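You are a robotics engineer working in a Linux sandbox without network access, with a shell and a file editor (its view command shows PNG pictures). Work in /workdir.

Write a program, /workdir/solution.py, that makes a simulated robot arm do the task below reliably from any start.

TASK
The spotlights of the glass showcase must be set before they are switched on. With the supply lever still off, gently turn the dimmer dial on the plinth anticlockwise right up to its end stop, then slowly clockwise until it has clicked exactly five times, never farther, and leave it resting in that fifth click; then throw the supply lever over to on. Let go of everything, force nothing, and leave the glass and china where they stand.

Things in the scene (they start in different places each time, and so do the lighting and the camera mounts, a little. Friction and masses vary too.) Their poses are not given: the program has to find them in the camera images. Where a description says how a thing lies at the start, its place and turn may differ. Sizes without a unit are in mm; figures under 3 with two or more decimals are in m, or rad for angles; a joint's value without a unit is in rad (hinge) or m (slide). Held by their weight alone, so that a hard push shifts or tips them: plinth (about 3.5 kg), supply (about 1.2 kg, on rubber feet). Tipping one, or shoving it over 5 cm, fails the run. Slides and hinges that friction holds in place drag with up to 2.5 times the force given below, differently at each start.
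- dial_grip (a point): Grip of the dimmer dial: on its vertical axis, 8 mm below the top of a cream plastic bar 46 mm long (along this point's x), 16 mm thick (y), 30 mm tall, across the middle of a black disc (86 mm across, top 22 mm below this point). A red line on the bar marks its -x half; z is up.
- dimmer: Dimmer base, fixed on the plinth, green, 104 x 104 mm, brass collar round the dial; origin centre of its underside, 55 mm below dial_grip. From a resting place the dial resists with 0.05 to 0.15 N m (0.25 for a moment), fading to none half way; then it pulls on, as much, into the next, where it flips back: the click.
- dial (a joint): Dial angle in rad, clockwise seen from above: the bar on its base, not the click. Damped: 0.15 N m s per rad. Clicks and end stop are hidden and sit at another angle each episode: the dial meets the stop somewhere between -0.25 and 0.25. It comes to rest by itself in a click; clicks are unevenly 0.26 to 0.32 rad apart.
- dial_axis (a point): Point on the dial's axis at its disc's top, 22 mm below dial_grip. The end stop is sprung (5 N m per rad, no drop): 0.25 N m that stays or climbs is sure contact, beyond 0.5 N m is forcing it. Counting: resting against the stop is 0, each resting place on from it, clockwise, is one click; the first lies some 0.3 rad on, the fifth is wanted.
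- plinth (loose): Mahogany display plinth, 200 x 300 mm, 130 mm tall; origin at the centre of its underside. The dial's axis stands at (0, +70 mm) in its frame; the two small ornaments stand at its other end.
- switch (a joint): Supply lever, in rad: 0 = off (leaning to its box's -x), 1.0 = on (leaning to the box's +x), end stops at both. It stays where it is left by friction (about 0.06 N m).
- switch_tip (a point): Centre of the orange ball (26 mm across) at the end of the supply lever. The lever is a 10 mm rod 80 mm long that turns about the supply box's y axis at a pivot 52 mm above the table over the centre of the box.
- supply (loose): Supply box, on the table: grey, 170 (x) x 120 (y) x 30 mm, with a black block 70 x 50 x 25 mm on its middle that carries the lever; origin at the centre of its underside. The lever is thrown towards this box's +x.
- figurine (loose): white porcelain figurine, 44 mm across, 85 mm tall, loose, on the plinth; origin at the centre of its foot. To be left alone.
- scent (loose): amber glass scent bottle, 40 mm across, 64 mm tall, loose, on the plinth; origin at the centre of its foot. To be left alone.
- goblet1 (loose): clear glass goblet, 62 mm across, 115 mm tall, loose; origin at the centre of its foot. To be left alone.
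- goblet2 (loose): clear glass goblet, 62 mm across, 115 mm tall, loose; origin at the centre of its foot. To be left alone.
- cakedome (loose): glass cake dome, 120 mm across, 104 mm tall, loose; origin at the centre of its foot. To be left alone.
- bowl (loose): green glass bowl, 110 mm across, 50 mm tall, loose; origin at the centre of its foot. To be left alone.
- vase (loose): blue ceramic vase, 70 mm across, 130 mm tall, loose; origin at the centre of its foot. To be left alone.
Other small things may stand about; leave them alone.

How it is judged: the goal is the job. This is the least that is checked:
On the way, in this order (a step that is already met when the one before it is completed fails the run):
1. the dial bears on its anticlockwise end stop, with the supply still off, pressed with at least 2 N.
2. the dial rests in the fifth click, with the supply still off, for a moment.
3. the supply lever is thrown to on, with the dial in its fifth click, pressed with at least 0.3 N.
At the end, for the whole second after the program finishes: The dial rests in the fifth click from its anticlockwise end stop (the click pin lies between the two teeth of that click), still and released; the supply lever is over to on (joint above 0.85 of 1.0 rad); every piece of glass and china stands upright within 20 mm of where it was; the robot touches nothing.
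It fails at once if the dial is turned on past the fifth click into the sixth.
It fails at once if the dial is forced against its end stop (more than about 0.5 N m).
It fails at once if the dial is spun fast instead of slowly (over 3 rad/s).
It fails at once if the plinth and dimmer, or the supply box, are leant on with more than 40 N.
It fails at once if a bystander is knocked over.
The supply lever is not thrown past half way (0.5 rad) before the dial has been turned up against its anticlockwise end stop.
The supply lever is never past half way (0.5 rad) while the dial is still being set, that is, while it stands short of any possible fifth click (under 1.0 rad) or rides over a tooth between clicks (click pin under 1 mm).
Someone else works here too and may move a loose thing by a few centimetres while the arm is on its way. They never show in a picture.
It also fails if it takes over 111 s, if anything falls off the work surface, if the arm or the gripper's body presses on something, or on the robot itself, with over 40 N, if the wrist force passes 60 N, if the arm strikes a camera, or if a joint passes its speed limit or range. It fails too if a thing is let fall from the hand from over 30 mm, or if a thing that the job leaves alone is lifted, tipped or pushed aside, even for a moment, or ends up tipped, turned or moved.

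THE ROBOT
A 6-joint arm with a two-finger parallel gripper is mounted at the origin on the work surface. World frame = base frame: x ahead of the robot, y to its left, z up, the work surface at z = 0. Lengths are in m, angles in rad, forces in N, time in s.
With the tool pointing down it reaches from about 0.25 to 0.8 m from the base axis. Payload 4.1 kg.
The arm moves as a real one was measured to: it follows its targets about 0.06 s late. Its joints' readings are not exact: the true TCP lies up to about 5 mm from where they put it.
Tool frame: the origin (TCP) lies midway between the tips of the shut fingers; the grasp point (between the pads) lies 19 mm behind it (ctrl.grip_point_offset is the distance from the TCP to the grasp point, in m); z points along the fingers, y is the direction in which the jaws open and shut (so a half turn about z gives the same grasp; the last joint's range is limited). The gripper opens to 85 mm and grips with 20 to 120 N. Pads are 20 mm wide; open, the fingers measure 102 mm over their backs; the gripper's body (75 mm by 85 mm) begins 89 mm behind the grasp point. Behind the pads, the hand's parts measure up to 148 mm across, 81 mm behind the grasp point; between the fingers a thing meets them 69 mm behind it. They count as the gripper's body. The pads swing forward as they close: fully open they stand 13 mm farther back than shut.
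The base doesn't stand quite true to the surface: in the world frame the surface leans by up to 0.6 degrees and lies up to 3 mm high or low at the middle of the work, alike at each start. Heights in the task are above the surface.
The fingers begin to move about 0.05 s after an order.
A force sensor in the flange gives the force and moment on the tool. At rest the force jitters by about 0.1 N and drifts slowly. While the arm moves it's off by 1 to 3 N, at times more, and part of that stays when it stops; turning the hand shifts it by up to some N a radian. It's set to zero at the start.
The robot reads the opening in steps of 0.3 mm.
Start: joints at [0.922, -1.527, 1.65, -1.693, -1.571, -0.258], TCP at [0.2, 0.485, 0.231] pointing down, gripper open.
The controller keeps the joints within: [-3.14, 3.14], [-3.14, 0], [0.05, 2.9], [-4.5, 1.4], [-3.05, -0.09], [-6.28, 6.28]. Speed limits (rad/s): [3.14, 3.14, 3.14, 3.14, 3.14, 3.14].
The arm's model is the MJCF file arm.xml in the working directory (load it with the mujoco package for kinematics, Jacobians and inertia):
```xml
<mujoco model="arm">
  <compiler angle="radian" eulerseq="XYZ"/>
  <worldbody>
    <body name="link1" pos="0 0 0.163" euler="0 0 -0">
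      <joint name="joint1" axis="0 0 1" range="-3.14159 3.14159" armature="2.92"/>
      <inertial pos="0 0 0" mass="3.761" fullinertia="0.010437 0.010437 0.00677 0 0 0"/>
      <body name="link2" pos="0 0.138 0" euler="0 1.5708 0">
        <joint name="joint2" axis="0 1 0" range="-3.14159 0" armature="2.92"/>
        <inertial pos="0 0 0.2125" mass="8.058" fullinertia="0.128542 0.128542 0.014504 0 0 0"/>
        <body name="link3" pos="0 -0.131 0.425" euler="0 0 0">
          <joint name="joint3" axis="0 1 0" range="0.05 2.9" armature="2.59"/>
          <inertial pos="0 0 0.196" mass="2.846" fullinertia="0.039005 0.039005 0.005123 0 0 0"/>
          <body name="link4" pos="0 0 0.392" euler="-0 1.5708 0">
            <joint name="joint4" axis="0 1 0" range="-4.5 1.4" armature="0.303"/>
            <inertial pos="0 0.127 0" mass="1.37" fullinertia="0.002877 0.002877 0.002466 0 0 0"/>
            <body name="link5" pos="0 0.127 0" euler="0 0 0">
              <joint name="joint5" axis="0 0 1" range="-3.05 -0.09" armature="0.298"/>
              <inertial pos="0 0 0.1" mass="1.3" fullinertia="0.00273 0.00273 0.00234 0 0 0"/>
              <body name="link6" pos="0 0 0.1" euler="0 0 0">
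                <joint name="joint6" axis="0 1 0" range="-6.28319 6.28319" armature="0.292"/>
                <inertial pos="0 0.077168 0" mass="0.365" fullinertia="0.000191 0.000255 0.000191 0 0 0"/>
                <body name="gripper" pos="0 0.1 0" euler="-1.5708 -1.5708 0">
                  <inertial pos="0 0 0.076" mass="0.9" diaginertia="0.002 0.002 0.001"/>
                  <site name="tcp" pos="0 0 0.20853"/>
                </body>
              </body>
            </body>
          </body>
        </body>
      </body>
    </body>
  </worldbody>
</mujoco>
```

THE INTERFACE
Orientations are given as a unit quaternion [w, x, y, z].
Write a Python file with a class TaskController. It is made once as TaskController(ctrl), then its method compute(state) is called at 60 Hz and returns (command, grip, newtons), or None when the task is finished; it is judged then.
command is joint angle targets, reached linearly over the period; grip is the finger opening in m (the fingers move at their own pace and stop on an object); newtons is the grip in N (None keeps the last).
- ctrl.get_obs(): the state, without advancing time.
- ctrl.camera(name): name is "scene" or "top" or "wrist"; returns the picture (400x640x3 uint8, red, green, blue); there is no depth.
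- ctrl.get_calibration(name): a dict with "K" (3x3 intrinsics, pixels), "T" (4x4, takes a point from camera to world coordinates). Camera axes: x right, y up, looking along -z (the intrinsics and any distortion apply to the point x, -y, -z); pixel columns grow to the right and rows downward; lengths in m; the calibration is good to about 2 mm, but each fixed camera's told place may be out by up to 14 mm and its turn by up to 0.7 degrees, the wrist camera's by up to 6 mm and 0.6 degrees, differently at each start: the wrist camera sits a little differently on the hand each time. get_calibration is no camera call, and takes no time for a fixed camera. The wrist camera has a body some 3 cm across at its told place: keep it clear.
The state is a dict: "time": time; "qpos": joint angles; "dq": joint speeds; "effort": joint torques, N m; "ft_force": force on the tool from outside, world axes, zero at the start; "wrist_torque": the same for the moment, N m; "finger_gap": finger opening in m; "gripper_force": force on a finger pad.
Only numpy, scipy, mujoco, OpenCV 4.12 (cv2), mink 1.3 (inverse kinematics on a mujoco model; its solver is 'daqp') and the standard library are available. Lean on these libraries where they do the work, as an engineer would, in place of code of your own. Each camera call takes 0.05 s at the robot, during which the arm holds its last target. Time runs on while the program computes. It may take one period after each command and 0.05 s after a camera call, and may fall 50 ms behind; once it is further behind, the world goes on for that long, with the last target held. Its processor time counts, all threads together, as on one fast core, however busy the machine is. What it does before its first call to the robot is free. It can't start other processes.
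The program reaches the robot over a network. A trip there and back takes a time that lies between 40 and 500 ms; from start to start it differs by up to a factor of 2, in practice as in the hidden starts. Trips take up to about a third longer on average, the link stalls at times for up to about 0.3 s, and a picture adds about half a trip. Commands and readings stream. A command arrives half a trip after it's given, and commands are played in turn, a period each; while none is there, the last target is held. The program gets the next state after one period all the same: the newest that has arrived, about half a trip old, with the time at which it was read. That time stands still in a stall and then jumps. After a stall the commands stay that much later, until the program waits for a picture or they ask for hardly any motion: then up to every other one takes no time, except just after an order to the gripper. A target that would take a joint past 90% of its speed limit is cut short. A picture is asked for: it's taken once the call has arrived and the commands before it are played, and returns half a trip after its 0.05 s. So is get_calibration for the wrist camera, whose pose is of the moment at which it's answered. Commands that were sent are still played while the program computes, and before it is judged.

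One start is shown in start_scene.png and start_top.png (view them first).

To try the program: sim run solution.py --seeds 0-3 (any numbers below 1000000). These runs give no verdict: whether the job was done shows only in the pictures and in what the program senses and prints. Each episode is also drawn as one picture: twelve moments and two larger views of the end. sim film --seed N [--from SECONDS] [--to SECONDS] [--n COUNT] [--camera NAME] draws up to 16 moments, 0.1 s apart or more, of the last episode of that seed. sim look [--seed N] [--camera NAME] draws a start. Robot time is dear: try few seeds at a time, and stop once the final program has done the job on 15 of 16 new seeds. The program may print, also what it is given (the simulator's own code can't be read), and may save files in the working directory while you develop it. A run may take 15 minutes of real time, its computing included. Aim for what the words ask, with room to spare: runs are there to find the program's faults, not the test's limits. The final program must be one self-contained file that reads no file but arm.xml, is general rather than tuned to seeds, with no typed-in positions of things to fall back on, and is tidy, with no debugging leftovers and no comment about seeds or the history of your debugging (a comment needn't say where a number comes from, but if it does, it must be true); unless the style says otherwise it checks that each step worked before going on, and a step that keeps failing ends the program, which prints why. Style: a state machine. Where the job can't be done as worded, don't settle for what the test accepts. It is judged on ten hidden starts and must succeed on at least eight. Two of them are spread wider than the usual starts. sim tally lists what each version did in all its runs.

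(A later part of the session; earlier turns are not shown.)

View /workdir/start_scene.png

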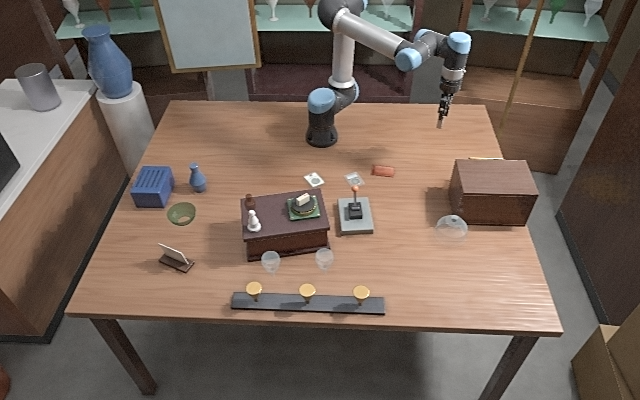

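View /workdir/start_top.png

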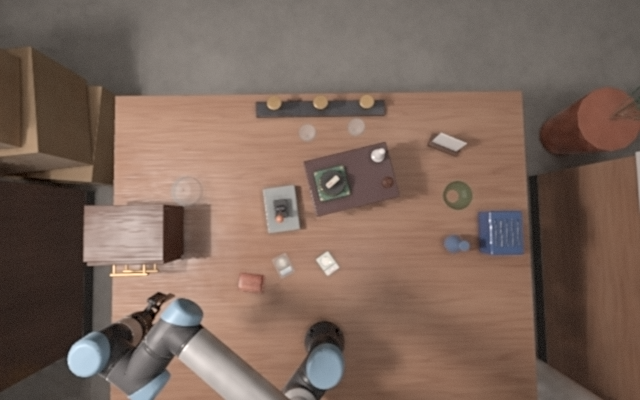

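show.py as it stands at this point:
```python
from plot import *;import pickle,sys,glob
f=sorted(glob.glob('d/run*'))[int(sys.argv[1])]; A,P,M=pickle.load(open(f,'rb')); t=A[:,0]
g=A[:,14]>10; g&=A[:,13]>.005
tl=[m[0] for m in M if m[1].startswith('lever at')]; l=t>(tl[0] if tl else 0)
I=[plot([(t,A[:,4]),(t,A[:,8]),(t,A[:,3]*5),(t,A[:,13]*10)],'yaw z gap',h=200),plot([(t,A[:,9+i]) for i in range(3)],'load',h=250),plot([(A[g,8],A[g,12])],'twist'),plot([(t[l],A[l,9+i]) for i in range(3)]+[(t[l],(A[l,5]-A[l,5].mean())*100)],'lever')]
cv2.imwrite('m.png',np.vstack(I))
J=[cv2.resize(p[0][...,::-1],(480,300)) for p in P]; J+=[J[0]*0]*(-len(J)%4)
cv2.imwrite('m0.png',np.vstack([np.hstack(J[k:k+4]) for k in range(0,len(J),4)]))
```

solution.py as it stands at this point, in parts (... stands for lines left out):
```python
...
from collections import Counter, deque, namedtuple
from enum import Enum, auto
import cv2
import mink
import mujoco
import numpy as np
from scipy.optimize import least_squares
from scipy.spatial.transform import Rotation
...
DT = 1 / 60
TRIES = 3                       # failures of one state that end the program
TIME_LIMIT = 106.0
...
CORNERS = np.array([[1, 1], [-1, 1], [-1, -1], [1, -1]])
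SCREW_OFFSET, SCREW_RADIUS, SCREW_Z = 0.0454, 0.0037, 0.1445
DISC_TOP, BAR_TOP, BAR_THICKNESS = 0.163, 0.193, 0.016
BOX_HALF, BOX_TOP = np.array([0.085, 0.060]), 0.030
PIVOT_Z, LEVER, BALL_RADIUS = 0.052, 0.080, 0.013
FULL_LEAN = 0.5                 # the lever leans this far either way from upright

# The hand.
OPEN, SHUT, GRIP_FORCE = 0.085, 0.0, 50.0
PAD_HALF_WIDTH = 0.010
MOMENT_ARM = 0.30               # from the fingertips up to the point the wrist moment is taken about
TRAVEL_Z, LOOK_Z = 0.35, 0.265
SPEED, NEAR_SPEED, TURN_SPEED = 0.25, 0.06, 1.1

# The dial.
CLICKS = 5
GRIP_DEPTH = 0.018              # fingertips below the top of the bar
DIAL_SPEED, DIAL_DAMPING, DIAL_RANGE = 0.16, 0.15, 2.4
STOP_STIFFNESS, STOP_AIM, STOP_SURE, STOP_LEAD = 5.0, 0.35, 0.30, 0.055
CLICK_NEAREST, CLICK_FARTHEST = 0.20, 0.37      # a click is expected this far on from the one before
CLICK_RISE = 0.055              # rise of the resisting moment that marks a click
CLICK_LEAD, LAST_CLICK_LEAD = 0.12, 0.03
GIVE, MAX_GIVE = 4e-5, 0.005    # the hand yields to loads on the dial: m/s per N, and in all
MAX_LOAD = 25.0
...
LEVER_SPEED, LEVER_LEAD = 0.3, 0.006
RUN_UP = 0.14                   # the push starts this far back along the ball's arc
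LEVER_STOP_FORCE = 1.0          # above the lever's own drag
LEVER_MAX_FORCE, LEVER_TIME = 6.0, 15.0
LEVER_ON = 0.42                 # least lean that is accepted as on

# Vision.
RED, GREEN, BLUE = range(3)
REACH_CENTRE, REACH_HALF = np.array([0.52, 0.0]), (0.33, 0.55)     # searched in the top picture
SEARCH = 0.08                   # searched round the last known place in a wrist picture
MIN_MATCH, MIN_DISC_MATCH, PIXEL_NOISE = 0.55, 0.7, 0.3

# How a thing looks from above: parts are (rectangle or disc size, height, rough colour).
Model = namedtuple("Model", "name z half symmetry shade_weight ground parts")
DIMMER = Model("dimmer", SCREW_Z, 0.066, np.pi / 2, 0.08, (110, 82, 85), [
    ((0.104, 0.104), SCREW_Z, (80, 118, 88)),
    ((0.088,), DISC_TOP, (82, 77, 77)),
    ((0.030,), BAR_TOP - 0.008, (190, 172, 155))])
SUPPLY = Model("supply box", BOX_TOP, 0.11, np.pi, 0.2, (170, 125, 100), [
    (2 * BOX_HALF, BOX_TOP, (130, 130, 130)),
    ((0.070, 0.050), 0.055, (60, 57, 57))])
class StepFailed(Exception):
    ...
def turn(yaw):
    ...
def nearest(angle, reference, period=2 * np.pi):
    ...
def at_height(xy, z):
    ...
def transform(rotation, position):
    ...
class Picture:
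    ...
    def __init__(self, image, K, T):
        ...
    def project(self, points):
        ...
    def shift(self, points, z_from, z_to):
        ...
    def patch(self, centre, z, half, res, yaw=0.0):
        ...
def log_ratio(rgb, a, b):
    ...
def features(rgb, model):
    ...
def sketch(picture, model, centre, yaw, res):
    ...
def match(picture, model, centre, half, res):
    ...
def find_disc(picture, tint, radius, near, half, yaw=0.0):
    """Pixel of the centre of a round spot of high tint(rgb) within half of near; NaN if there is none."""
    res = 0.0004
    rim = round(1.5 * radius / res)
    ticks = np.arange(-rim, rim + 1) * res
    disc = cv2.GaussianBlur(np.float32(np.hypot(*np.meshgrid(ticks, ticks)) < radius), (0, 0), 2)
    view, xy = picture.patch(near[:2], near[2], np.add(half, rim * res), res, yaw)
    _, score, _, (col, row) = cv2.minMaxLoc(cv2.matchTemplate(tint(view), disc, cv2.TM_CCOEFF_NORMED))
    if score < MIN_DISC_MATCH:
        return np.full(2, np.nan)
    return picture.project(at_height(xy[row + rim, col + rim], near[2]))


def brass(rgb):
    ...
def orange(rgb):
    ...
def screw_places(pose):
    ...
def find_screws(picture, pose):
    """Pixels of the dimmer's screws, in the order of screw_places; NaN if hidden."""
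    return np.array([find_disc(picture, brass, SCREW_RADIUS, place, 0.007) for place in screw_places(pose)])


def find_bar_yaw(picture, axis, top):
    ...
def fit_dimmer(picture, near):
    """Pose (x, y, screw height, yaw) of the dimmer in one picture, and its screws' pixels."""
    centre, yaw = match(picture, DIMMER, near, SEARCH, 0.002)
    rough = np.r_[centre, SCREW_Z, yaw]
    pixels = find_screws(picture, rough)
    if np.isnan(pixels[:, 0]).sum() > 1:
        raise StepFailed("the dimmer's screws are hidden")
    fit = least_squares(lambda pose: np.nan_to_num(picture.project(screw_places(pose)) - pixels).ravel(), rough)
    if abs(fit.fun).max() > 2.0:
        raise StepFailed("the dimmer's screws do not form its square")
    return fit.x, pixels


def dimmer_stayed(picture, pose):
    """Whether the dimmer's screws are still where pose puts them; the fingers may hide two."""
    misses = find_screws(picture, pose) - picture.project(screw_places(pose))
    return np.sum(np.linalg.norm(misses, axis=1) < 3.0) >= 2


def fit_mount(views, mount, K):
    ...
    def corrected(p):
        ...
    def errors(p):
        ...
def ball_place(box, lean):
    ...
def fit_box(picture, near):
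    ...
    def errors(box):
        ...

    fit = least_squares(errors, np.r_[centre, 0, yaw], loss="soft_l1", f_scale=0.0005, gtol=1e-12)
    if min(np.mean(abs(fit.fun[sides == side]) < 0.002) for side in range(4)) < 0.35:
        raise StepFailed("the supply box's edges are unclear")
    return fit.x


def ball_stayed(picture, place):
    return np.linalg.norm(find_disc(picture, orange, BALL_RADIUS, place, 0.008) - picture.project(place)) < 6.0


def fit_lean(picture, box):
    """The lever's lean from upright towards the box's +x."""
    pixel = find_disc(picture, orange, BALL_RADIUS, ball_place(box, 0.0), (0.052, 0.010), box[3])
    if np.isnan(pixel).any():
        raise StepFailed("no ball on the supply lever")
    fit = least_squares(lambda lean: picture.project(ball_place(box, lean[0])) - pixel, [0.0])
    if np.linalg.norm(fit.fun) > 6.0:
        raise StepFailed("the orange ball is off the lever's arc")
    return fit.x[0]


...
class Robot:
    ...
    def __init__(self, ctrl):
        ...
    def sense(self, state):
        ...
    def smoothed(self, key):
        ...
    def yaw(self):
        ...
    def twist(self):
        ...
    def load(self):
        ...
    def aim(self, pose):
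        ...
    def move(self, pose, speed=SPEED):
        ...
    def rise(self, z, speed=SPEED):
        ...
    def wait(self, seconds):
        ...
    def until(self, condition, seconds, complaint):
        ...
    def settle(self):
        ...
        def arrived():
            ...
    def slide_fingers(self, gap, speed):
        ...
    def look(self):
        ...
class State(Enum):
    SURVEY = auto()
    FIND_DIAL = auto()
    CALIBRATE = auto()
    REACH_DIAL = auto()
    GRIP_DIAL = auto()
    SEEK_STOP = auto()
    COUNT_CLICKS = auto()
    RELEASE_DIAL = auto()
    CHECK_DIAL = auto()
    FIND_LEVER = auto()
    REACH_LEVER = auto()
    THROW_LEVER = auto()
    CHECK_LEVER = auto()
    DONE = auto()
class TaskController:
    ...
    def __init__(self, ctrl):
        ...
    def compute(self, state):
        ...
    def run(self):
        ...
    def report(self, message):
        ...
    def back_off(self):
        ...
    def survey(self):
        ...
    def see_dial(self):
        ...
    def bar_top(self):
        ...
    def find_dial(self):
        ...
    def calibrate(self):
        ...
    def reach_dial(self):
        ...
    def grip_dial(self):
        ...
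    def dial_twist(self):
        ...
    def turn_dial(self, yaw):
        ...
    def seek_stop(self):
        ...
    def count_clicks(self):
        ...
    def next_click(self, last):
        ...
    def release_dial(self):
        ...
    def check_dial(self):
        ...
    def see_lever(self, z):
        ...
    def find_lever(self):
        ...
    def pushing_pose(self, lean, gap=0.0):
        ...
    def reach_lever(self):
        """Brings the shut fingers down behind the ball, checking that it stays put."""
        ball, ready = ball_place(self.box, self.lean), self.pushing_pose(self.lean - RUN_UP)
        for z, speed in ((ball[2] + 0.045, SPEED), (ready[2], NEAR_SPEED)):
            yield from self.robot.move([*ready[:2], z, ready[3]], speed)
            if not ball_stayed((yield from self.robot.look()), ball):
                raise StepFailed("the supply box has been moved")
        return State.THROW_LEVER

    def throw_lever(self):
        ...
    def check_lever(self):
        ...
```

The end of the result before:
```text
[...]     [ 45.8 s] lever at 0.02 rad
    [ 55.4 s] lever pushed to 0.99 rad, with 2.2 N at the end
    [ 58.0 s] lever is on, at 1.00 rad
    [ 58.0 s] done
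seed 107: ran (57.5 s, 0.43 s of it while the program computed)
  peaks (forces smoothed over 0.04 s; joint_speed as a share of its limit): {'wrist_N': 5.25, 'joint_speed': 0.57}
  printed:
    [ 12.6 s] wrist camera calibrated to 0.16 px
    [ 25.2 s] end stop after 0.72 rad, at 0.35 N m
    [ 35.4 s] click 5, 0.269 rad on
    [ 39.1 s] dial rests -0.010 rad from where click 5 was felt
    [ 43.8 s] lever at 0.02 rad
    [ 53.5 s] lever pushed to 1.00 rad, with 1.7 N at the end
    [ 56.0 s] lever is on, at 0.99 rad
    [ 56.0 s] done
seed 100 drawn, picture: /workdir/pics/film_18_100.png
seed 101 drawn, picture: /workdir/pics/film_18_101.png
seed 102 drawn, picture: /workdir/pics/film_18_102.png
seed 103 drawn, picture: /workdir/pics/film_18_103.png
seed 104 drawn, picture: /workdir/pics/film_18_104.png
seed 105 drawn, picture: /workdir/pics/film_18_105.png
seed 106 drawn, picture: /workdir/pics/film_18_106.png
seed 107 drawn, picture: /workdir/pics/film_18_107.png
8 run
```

```bash
cd /workdir; cat solution.py dbg_tail.py > dbg.py; sim run dbg.py --seeds 100 | tail -12; python show.py -1
cat > tv5.py <<'E'
import pickle,glob,numpy as np
src=open('solution.py').read().replace("    if score < MIN_DISC_MATCH","    SC.append(round(score,2)); VW.append((view,tint(view)))\n    if score < MIN_DISC_MATCH"); SC=[];VW=[]; exec(src)
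A,P,M=pickle.load(open(sorted(glob.glob('d/run*'))[-1],'rb')); t=[m[0] for m in M if 'rests' in m[1]][0]; O=[]
for im,K,T,tt,H in P[1:]:
    p=Picture(im,K,T); SC.clear()
    if tt>t and H[2,3]>.25: box=fit_box(p,H[:2,3]); l=fit_lean(p,box); print(box,round(l,3),SC)
    elif tt>t:
        b=ball_place(box,l); print('  ',find_disc(p,orange,BALL_RADIUS,b,.008)-p.project(b),SC); v,o=VW[-1]; O.append(np.vstack([v[...,::-1],np.dstack([o*140]*3)]))
cv2.imwrite('m.png',cv2.resize(np.hstack(O).clip(0,255).astype(np.uint8),None,fx=2,fy=2))
E
python tv5.py
```

View /workdir/m.png

View /workdir/m0.png

```text
    [ 39.6 s] dial rests +0.001 rad from where click 5 was felt
    [ 43.7 s] lever at 0.01 rad
    [ 47.1 s] REACH_LEVER failed: the supply box has been moved
    [ 52.6 s] lever at 0.01 rad
    [ 56.0 s] REACH_LEVER failed: the supply box has been moved
    [ 61.6 s] lever at 0.01 rad
    [ 70.2 s] lever pushed to 0.99 rad, with 1.8 N at the end
    [ 72.7 s] lever is on, at 0.98 rad
    [ 72.7 s] done
    dimmer [ 0.597   0.1772  0.1445 -0.3292] box [ 0.6185 -0.2231  0.005  -0.0574] mount [ 0.0903 -0.0172 -0.1875]
seed 100 drawn, picture: /workdir/pics/film_19_100.png
1 run
[ 0.61834688 -0.22372399  0.0054285  -0.05783347] -0.495 [0.97]
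[ 0.61859437 -0.22305453  0.00526879 -0.0575765 ] -0.486 [0.91]
   [-2.55920426  0.76730787] [0.93]
   [-5.40463309  2.8664543 ] [0.83]
[ 0.61873631 -0.22334854  0.00606456 -0.05890813] -0.494 [0.96]
[ 0.61826656 -0.22312772  0.0044453  -0.05758009] -0.486 [0.91]
   [-2.5843978  0.1430052] [0.93]
   [-5.4048169   2.87203356] [0.84]
[ 0.61872342 -0.2233445   0.00590372 -0.05876097] -0.493 [0.96]
[ 0.61832586 -0.22307318  0.00454579 -0.05775557] -0.486 [0.9]
   [-2.58311117  0.14494949] [0.93]
   [-4.48649515  2.82424793] [0.84]
[ 0.61852603 -0.22308442  0.00499853 -0.05728231] 0.484 [0.97]
```

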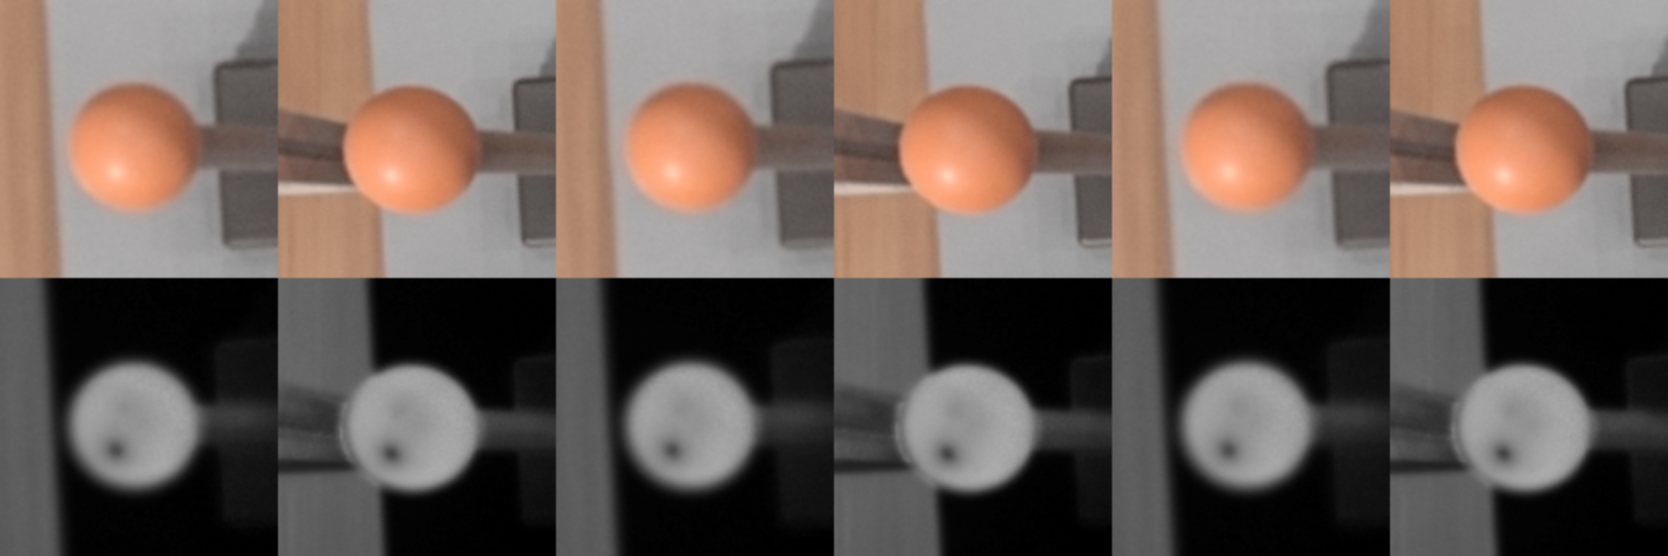

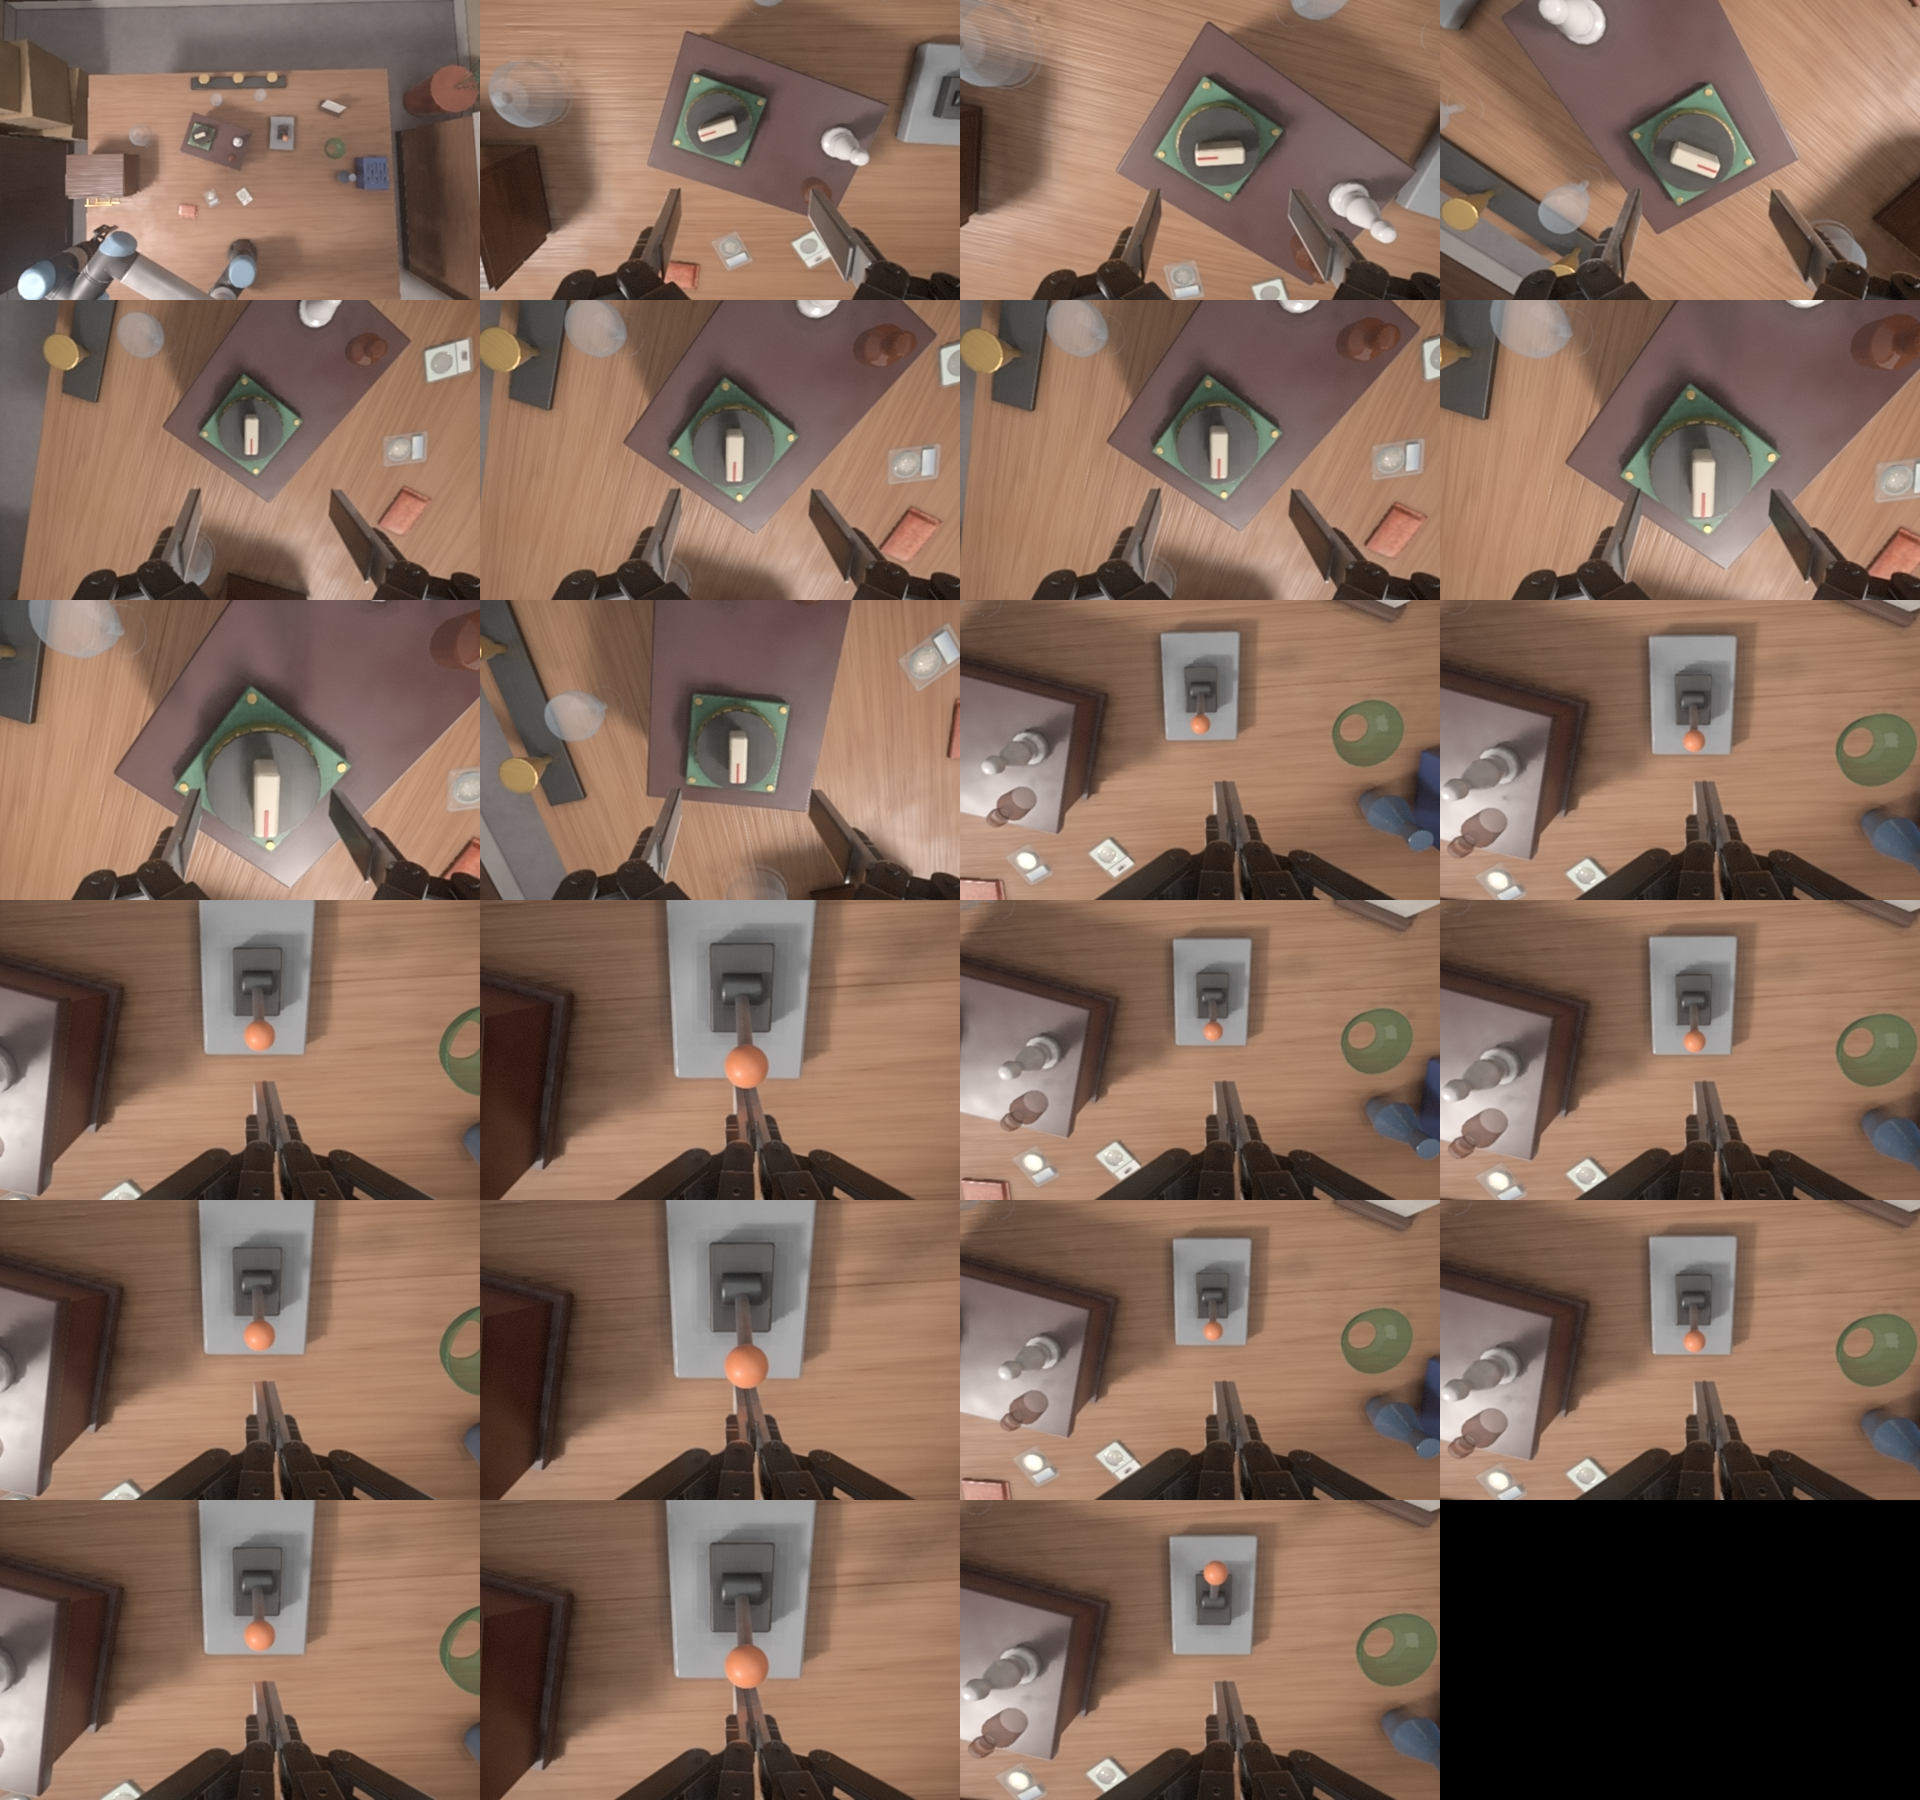

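```bash
cd /workdir; python - <<'E'
s=open('solution.py').read()
def rep(a,b):
    global s
    assert s.count(a)==1,a
    s=s.replace(a,b)
def between(a,b,new):
    global s
    i,j=s.index(a),s.index(b); s=s[:i]+new+s[j:]
rep('"""Pixel of the centre of a round spot','"""World xy, at the height of near, of a round spot')
rep(" of high tint(rgb) within half of near; NaN if there is none.",' of high tint(rgb) within half of near; NaN if none.')
rep('''    if score < MIN_DISC_MATCH:
        return np.full(2, np.nan)
    return picture.project(at_height(xy[row + rim, col + rim], near[2]))
''','''    return xy[row + rim, col + rim] if score > MIN_DISC_MATCH else np.full(2, np.nan)
''')
rep('"""Pixels of the dimmer\'s screws, in','"""World xy of the dimmer\'s screws, in')
rep("pixels = find_screws(picture, rough)","pixels = picture.project(at_height(find_screws(picture, rough), SCREW_Z))")
rep('''find_screws(picture, pose) - picture.project(screw_places(pose))
    return np.sum(np.linalg.norm(misses, axis=1) < 3.0) >= 2''','''find_screws(picture, pose) - screw_places(pose)[:, :2]
    return np.sum(np.linalg.norm(misses, axis=1) < DIMMER_MOVED) >= 2''')
between("def ball_stayed","def fit_lean","")
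rep('''    pixel = find_disc(picture, orange, BALL_RADIUS, ball_place(box, 0.0), (0.052, 0.010), box[3])
''','''    upright = ball_place(box, 0.0)
    seen = find_disc(picture, orange, BALL_RADIUS, upright, (0.052, 0.010), box[3])
    pixel = picture.project(at_height(seen, upright[2]))
''')
between('''        """Brings the shut fingers down''',"        return State.THROW_LEVER",'''        """Brings the shut fingers down behind the ball, lining them up with it on the way."""
        robot = self.robot
        across = turn(self.box[3])[:, 1]
        for height, speed in ((0.075, SPEED), (0.0, NEAR_SPEED)):
            yield from robot.move(self.pushing_pose(self.lean - RUN_UP) + [0, 0, height, 0], speed)
            ball = ball_place(self.box, self.lean)
            miss = find_disc((yield from robot.look()), orange, BALL_RADIUS, ball, 0.012) - ball[:2]
            if np.isnan(miss).any() or np.linalg.norm(miss) > BALL_MOVED:
                raise StepFailed("the supply box has been moved")
            self.box[:2] += across * (miss @ across)
        yield from robot.move(self.pushing_pose(self.lean - RUN_UP), NEAR_SPEED)
        yield from robot.wait(0.5)
''')
rep("MIN_MATCH, MIN_DISC","DIMMER_MOVED, BALL_MOVED = 0.004, 0.007     # seen farther than this from its place, a thing was moved\nMIN_MATCH, MIN_DISC")
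rep("np.linalg.norm(fit.fun) > 6.0","np.linalg.norm(fit.fun) > 9.0")
rep("SPEED, NEAR_SPEED, TURN_SPEED = 0.25,","SPEED, NEAR_SPEED, TURN_SPEED = 0.22,")
open('solution.py','w').write(s)
E
awk 'length>120' solution.py
cat > tv6.py <<'E'
import pickle,glob,numpy as np
exec(open('solution.py').read())
for f in sorted(glob.glob('d/run*')):
    A,P,M=pickle.load(open(f,'rb')); t=[m[0] for m in M if 'rests' in m[1]][0]; print(f)
    for im,K,T,tt,H in P[1:]:
        p=Picture(im,K,T)
        if tt<=t and H[2,3]>.25: d,_=fit_dimmer(p,H[:2,3])
        elif tt<=t: print(' d',np.round(1e3*np.linalg.norm(find_screws(p,d)-screw_places(d)[:,:2],axis=1),1),end='')
        elif H[2,3]>.25: box=fit_box(p,H[:2,3]); l=fit_lean(p,box)
        else: b=ball_place(box,l); print(' b',np.round(1e3*(find_disc(p,orange,BALL_RADIUS,b,.012)-b[:2])@turn(box[3]),1),end='')
    print()
E
python tv6.py
```

```text
d/run000_3529.pk
 d [0.  0.4 0.6 0. ] d [1.3 0.4 0.6 0. ] b [-0.5  0.7]
d/run001_2694.pk
 d [0.4 0.6 0.4 0.4] d [0.9 0.6 0.6 0. ] b [-0.8  1.4]
d/run001_3230.pk
 d [0.  0.4 0.  0. ] d [0.  0.4 0.4 0.6] b [-0.4  2.1]
d/run001_38.pk
 d [0.  0.  0.4 0.4] d [0.  0.  nan 0.6] b [-0.3  0.3]
d/run001_4868.pk
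 d [0.4 0.4 0.6 0.4] d [0.4 0.4 0.6 0.4] b [-1.   1.5]
d/run005_3344.pk
 d [0.9 0.  0.4 0.4] d [0.  0.4 0.  0. ] d [0.  0.4 0.4 0. ] d [0.4 0.4 0.4 0.4] d [0.4 0.4 nan 0.4] b [-0.2  1.8] b [-0.4  2.1] b [-1.   2.2]
d/run006_6382.pk
 d [0. 0. 0. 0.] d [0.  0.  0.  0.6] b [-0.5  1.6] b [-1.3  2.3] b [-0.1  1.6] b [-1.3  2.3] b [-0.1  1.6] b [-1.3  1.9]
```

```bash
cd /workdir; sim run solution.py --seeds 200-207 > b1.txt; grep -v "click [1-4],\|printed\|drawn" b1.txt; grep -o "click [1-4], [0-9.]*" b1.txt | sort | awk '{a[$2]=a[$2]" "$3}END{for(k in a)print k,a[k]}'
```

```text
seed 200: ran (59.98 s, 0.45 s of it while the program computed)
  peaks (forces smoothed over 0.04 s; joint_speed as a share of its limit): {'wrist_N': 8.57, 'joint_speed': 0.53}
    [ 12.4 s] wrist camera calibrated to 0.17 px
    [ 25.5 s] end stop after 0.72 rad, at 0.34 N m
    [ 35.8 s] click 5, 0.279 rad on
    [ 39.6 s] dial rests -0.015 rad from where click 5 was felt
    [ 44.6 s] lever at 0.02 rad
    [ 55.9 s] lever pushed to 1.00 rad, with 2.5 N at the end
    [ 58.5 s] lever is on, at 1.00 rad
    [ 58.5 s] done
seed 201: ran (61.92 s, 0.43 s of it while the program computed)
  peaks (forces smoothed over 0.04 s; joint_speed as a share of its limit): {'wrist_N': 7.32, 'joint_speed': 0.54}
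    [ 12.6 s] wrist camera calibrated to 0.14 px
    [ 27.7 s] end stop after 1.02 rad, at 0.34 N m
    [ 37.9 s] click 5, 0.277 rad on
    [ 41.5 s] dial rests +0.016 rad from where click 5 was felt
    [ 46.8 s] lever at 0.02 rad
    [ 57.8 s] lever pushed to 1.00 rad, with 1.9 N at the end
    [ 60.4 s] lever is on, at 1.00 rad
    [ 60.4 s] done
seed 202: ran (54.93 s, 0.47 s of it while the program computed)
  peaks (forces smoothed over 0.04 s; joint_speed as a share of its limit): {'wrist_N': 9.08, 'joint_speed': 0.55}
    [ 11.3 s] wrist camera calibrated to 0.17 px
    [ 23.5 s] end stop after 0.72 rad, at 0.35 N m
    [ 33.6 s] click 5, 0.278 rad on
    [ 36.8 s] dial rests +0.008 rad from where click 5 was felt
    [ 41.6 s] lever at 0.02 rad
    [ 51.1 s] lever pushed to 1.00 rad, with 1.6 N at the end
    [ 53.5 s] lever is on, at 0.99 rad
    [ 53.5 s] done
seed 203: ran (61.58 s, 0.43 s of it while the program computed)
  peaks (forces smoothed over 0.04 s; joint_speed as a share of its limit): {'wrist_N': 6.17, 'joint_speed': 0.68}
    [ 13.1 s] wrist camera calibrated to 0.18 px
    [ 27.1 s] end stop after 0.73 rad, at 0.34 N m
    [ 37.4 s] click 5, 0.279 rad on
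    [ 41.1 s] dial rests -0.001 rad from where click 5 was felt
    [ 46.0 s] lever at 0.02 rad
    [ 57.4 s] lever pushed to 1.00 rad, with 1.8 N at the end
    [ 60.1 s] lever is on, at 1.00 rad
    [ 60.1 s] done
seed 204: ran (60.83 s, 0.5 s of it while the program computed)
  peaks (forces smoothed over 0.04 s; joint_speed as a share of its limit): {'wrist_N': 6.76, 'joint_speed': 0.54}
    [ 12.3 s] wrist camera calibrated to 0.13 px
    [ 28.8 s] end stop after 1.27 rad, at 0.35 N m
    [ 39.0 s] click 5, 0.278 rad on
    [ 42.4 s] dial rests -0.001 rad from where click 5 was felt
    [ 46.8 s] lever at 0.01 rad
    [ 56.8 s] lever pushed to 0.99 rad, with 1.9 N at the end
    [ 59.4 s] lever is on, at 0.99 rad
    [ 59.4 s] done
seed 205: ran (60.28 s, 0.44 s of it while the program computed)
  peaks (forces smoothed over 0.04 s; joint_speed as a share of its limit): {'wrist_N': 8.71, 'joint_speed': 0.63}
    [ 12.9 s] wrist camera calibrated to 0.21 px
    [ 26.7 s] end stop after 0.73 rad, at 0.34 N m
    [ 36.9 s] click 5, 0.279 rad on
    [ 40.6 s] dial rests +0.001 rad from where click 5 was felt
    [ 45.0 s] lever at 0.01 rad
    [ 56.0 s] lever pushed to 1.00 rad, with 2.2 N at the end
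    [ 58.8 s] lever is on, at 0.99 rad
    [ 58.8 s] done
seed 206: ran (58.52 s, 0.45 s of it while the program computed)
  peaks (forces smoothed over 0.04 s; joint_speed as a share of its limit): {'wrist_N': 7.66, 'joint_speed': 0.7}
    [ 11.6 s] wrist camera calibrated to 0.15 px
    [ 26.1 s] end stop after 1.01 rad, at 0.35 N m
    [ 36.4 s] click 5, 0.276 rad on
    [ 39.8 s] dial rests +0.000 rad from where click 5 was felt
    [ 44.0 s] lever at 0.01 rad
    [ 54.5 s] lever pushed to 1.00 rad, with 2.2 N at the end
    [ 57.1 s] lever is on, at 1.00 rad
    [ 57.1 s] done
seed 207: ran (56.44 s, 0.4 s of it while the program computed)
  peaks (forces smoothed over 0.04 s; joint_speed as a share of its limit): {'wrist_N': 6.49, 'joint_speed': 0.53}
    [ 11.4 s] wrist camera calibrated to 0.20 px
    [ 25.5 s] end stop after 1.02 rad, at 0.35 N m
    [ 35.8 s] click 5, 0.277 rad on
    [ 39.1 s] dial rests +0.003 rad from where click 5 was felt
    [ 43.0 s] lever at 0.02 rad
    [ 52.5 s] lever pushed to 0.99 rad, with 2.3 N at the end
    [ 55.0 s] lever is on, at 0.99 rad
    [ 55.0 s] done
8 run
1,  0.320 0.321 0.321 0.323 0.323 0.323 0.324 0.328
2,  0.309 0.312 0.312 0.313 0.313 0.315 0.316 0.320
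3,  0.289 0.296 0.296 0.297 0.297 0.299 0.299 0.301
4,  0.263 0.264 0.264 0.264 0.267 0.268 0.268 0.269
```

```bash
cd /workdir; sim run solution.py --seeds 208-215 > b2.txt; grep -v "click [1-4],\|printed\|drawn\|calibrated\|lever at" b2.txt; grep -o "click [1-4], [0-9.]*" b2.txt | sort | awk '{a[$2]=a[$2]" "$3}END{for(k in a)print k,a[k]}'
python -c "
import cv2,glob,numpy as np
I=[]
for s in range(200,216):
    im=cv2.imread(glob.glob(f'pics/film_*_{s}.png')[0]); I.append(np.hstack([im[:225,:300],im[450:675,900:],cv2.resize(im[675:,:600],(300,225))]))
cv2.imwrite('m.png',np.vstack([np.hstack(I[k:k+2]) for k in range(0,16,2)]))"; sim tally
```

View /workdir/m.png

```text
seed 208: ran (61.9 s, 0.48 s of it while the program computed)
  peaks (forces smoothed over 0.04 s; joint_speed as a share of its limit): {'wrist_N': 7.06, 'joint_speed': 0.53}
    [ 25.9 s] end stop after 0.72 rad, at 0.34 N m
    [ 36.4 s] click 5, 0.278 rad on
    [ 40.2 s] dial rests -0.001 rad from where click 5 was felt
    [ 57.7 s] lever pushed to 1.01 rad, with 2.6 N at the end
    [ 60.4 s] lever is on, at 1.00 rad
    [ 60.4 s] done
seed 209: ran (58.99 s, 0.47 s of it while the program computed)
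  peaks (forces smoothed over 0.04 s; joint_speed as a share of its limit): {'wrist_N': 6.77, 'joint_speed': 0.53}
    [ 27.7 s] end stop after 1.00 rad, at 0.34 N m
    [ 37.7 s] click 5, 0.278 rad on
    [ 41.0 s] dial rests +0.002 rad from where click 5 was felt
    [ 55.0 s] lever pushed to 0.99 rad, with 2.6 N at the end
    [ 57.5 s] lever is on, at 1.00 rad
    [ 57.5 s] done
seed 210: ran (59.05 s, 0.45 s of it while the program computed)
  peaks (forces smoothed over 0.04 s; joint_speed as a share of its limit): {'wrist_N': 6.73, 'joint_speed': 0.53}
    [ 26.7 s] end stop after 0.72 rad, at 0.35 N m
    [ 37.1 s] click 5, 0.279 rad on
    [ 40.6 s] dial rests +0.001 rad from where click 5 was felt
    [ 55.0 s] lever pushed to 0.99 rad, with 2.6 N at the end
    [ 57.6 s] lever is on, at 0.98 rad
    [ 57.6 s] done
seed 211: ran (61.54 s, 0.42 s of it while the program computed)
  peaks (forces smoothed over 0.04 s; joint_speed as a share of its limit): {'wrist_N': 7.51, 'joint_speed': 0.53}
    [ 28.9 s] end stop after 1.02 rad, at 0.34 N m
    [ 39.2 s] click 5, 0.278 rad on
    [ 42.8 s] dial rests +0.010 rad from where click 5 was felt
    [ 57.4 s] lever pushed to 1.00 rad, with 2.4 N at the end
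    [ 60.0 s] lever is on, at 1.00 rad
    [ 60.0 s] done
seed 212: ran (58.32 s, 0.42 s of it while the program computed)
  peaks (forces smoothed over 0.04 s; joint_speed as a share of its limit): {'wrist_N': 8.71, 'joint_speed': 0.53}
    [ 24.8 s] end stop after 0.72 rad, at 0.34 N m
    [ 35.0 s] click 5, 0.282 rad on
    [ 38.5 s] dial rests -0.002 rad from where click 5 was felt
    [ 54.3 s] lever pushed to 1.00 rad, with 2.3 N at the end
    [ 56.8 s] lever is on, at 1.00 rad
    [ 56.8 s] done
seed 213: ran (57.94 s, 0.45 s of it while the program computed)
  peaks (forces smoothed over 0.04 s; joint_speed as a share of its limit): {'wrist_N': 8.97, 'joint_speed': 0.54}
    [ 24.9 s] end stop after 0.73 rad, at 0.35 N m
    [ 35.2 s] click 5, 0.277 rad on
    [ 38.6 s] dial rests +0.005 rad from where click 5 was felt
    [ 53.9 s] lever pushed to 1.00 rad, with 2.0 N at the end
    [ 56.5 s] lever is on, at 1.00 rad
    [ 56.5 s] done
seed 214: ran (59.06 s, 0.47 s of it while the program computed)
  peaks (forces smoothed over 0.04 s; joint_speed as a share of its limit): {'wrist_N': 6.85, 'joint_speed': 0.54}
    [ 27.6 s] end stop after 1.28 rad, at 0.34 N m
    [ 37.8 s] click 5, 0.277 rad on
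    [ 41.1 s] dial rests -0.001 rad from where click 5 was felt
    [ 55.2 s] lever pushed to 0.99 rad, with 2.7 N at the end
    [ 57.6 s] lever is on, at 0.99 rad
    [ 57.6 s] done
seed 215: ran (60.78 s, 0.42 s of it while the program computed)
  peaks (forces smoothed over 0.04 s; joint_speed as a share of its limit): {'wrist_N': 8.77, 'joint_speed': 0.63}
    [ 26.1 s] end stop after 0.73 rad, at 0.34 N m
    [ 36.6 s] click 5, 0.278 rad on
    [ 40.3 s] dial rests -0.004 rad from where click 5 was felt
    [ 56.5 s] lever pushed to 1.00 rad, with 2.5 N at the end
    [ 59.2 s] lever is on, at 0.99 rad
    [ 59.2 s] done
8 run
1,  0.319 0.319 0.319 0.320 0.320 0.323 0.323 0.325
2,  0.311 0.312 0.316 0.316 0.316 0.317 0.318 0.319
3,  0.293 0.295 0.297 0.297 0.299 0.300 0.300 0.301
4,  0.263 0.265 0.265 0.265 0.267 0.267 0.268 0.268
version 1, p0.py: 1 runs, on seeds 1; peak wrist force 0 N, highest fall 0 mm, largest shift of a thing to be left alone 0 mm
version 2, p1.py: 2 runs, on seeds 1,11; peak wrist force 3 N, highest fall 0 mm, largest shift of a thing to be left alone 0 mm
version 3, p2.py: 1 runs, on seeds 2; peak wrist force 12 N, highest fall 0 mm, largest shift of a thing to be left alone 0 mm
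version 4, dbg.py: 1 runs, on seeds 3; peak wrist force 8 N, highest fall 0 mm, largest shift of a thing to be left alone 0 mm
version 5, dbg.py: 4 runs, on seeds 4-7; peak wrist force 8 N, highest fall 0 mm, largest shift of a thing to be left alone 0 mm
version 6, inj.py: 1 runs, on seeds 4; peak wrist force 7 N, highest fall 0 mm, largest shift of a thing to be left alone 0 mm
version 7, solution.py: 8 runs, on seeds 100-107; peak wrist force 7 N, highest fall 0 mm, largest shift of a thing to be left alone 0 mm
version 8, dbg.py: 1 runs, on seeds 100; peak wrist force 5 N, highest fall 0 mm, largest shift of a thing to be left alone 0 mm
version 9, solution.py as it stands: 16 runs, on seeds 200-215; peak wrist force 9 N, highest fall 0 mm, largest shift of a thing to be left alone 0 mm
```

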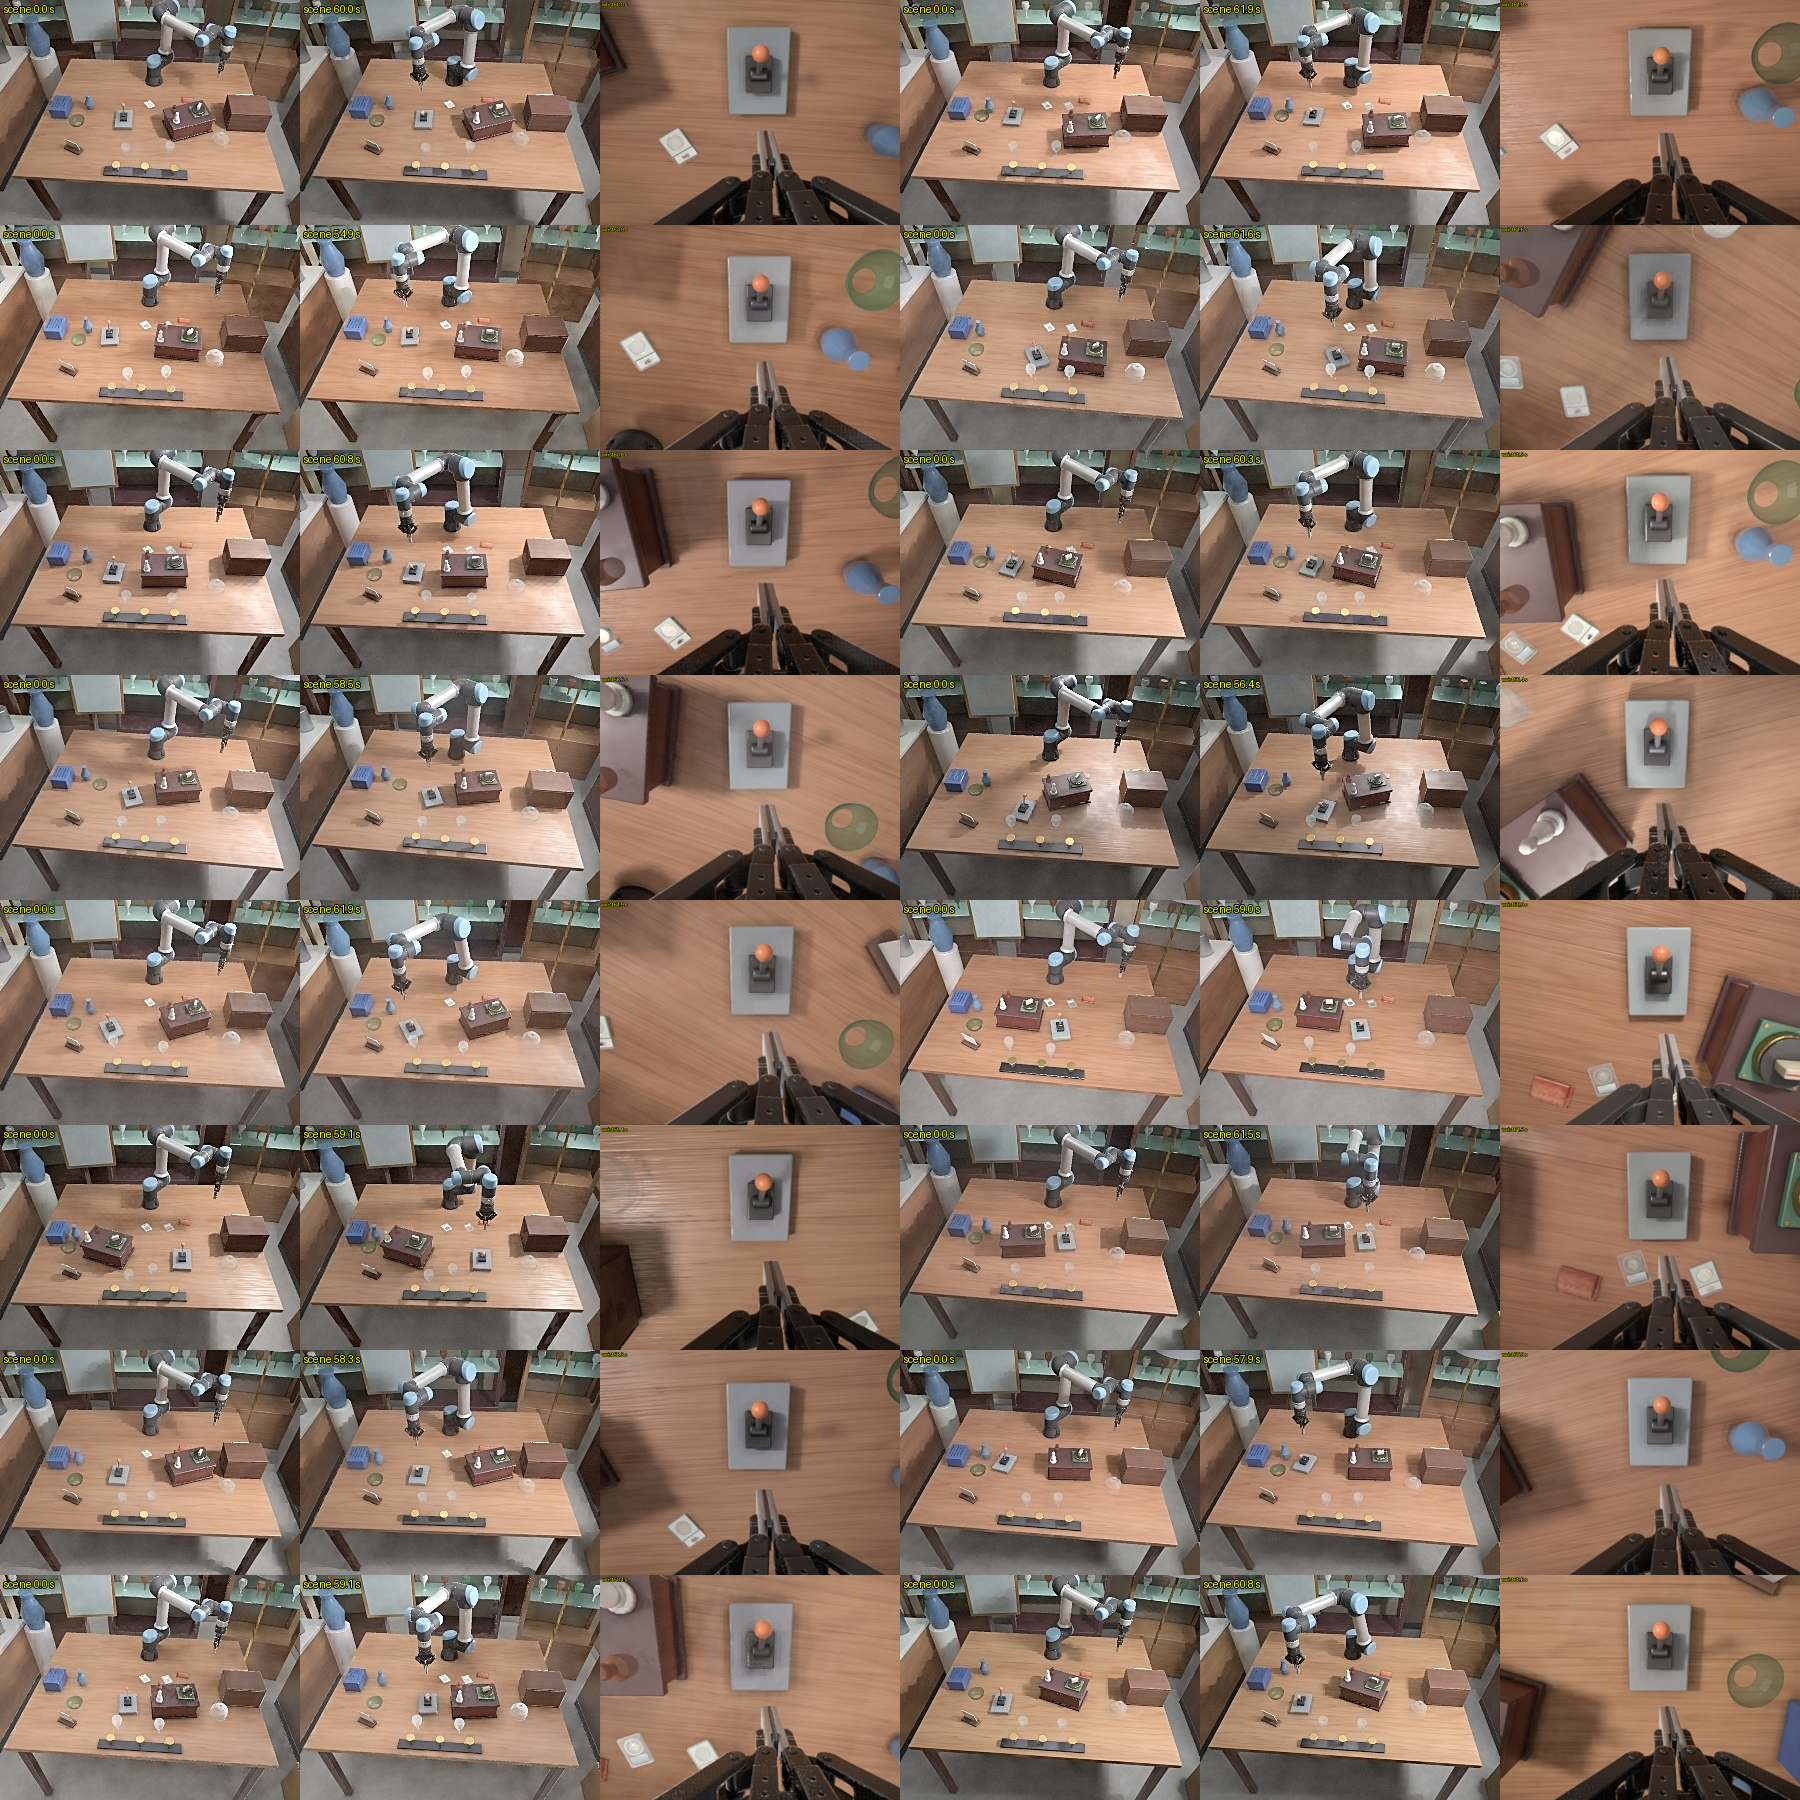

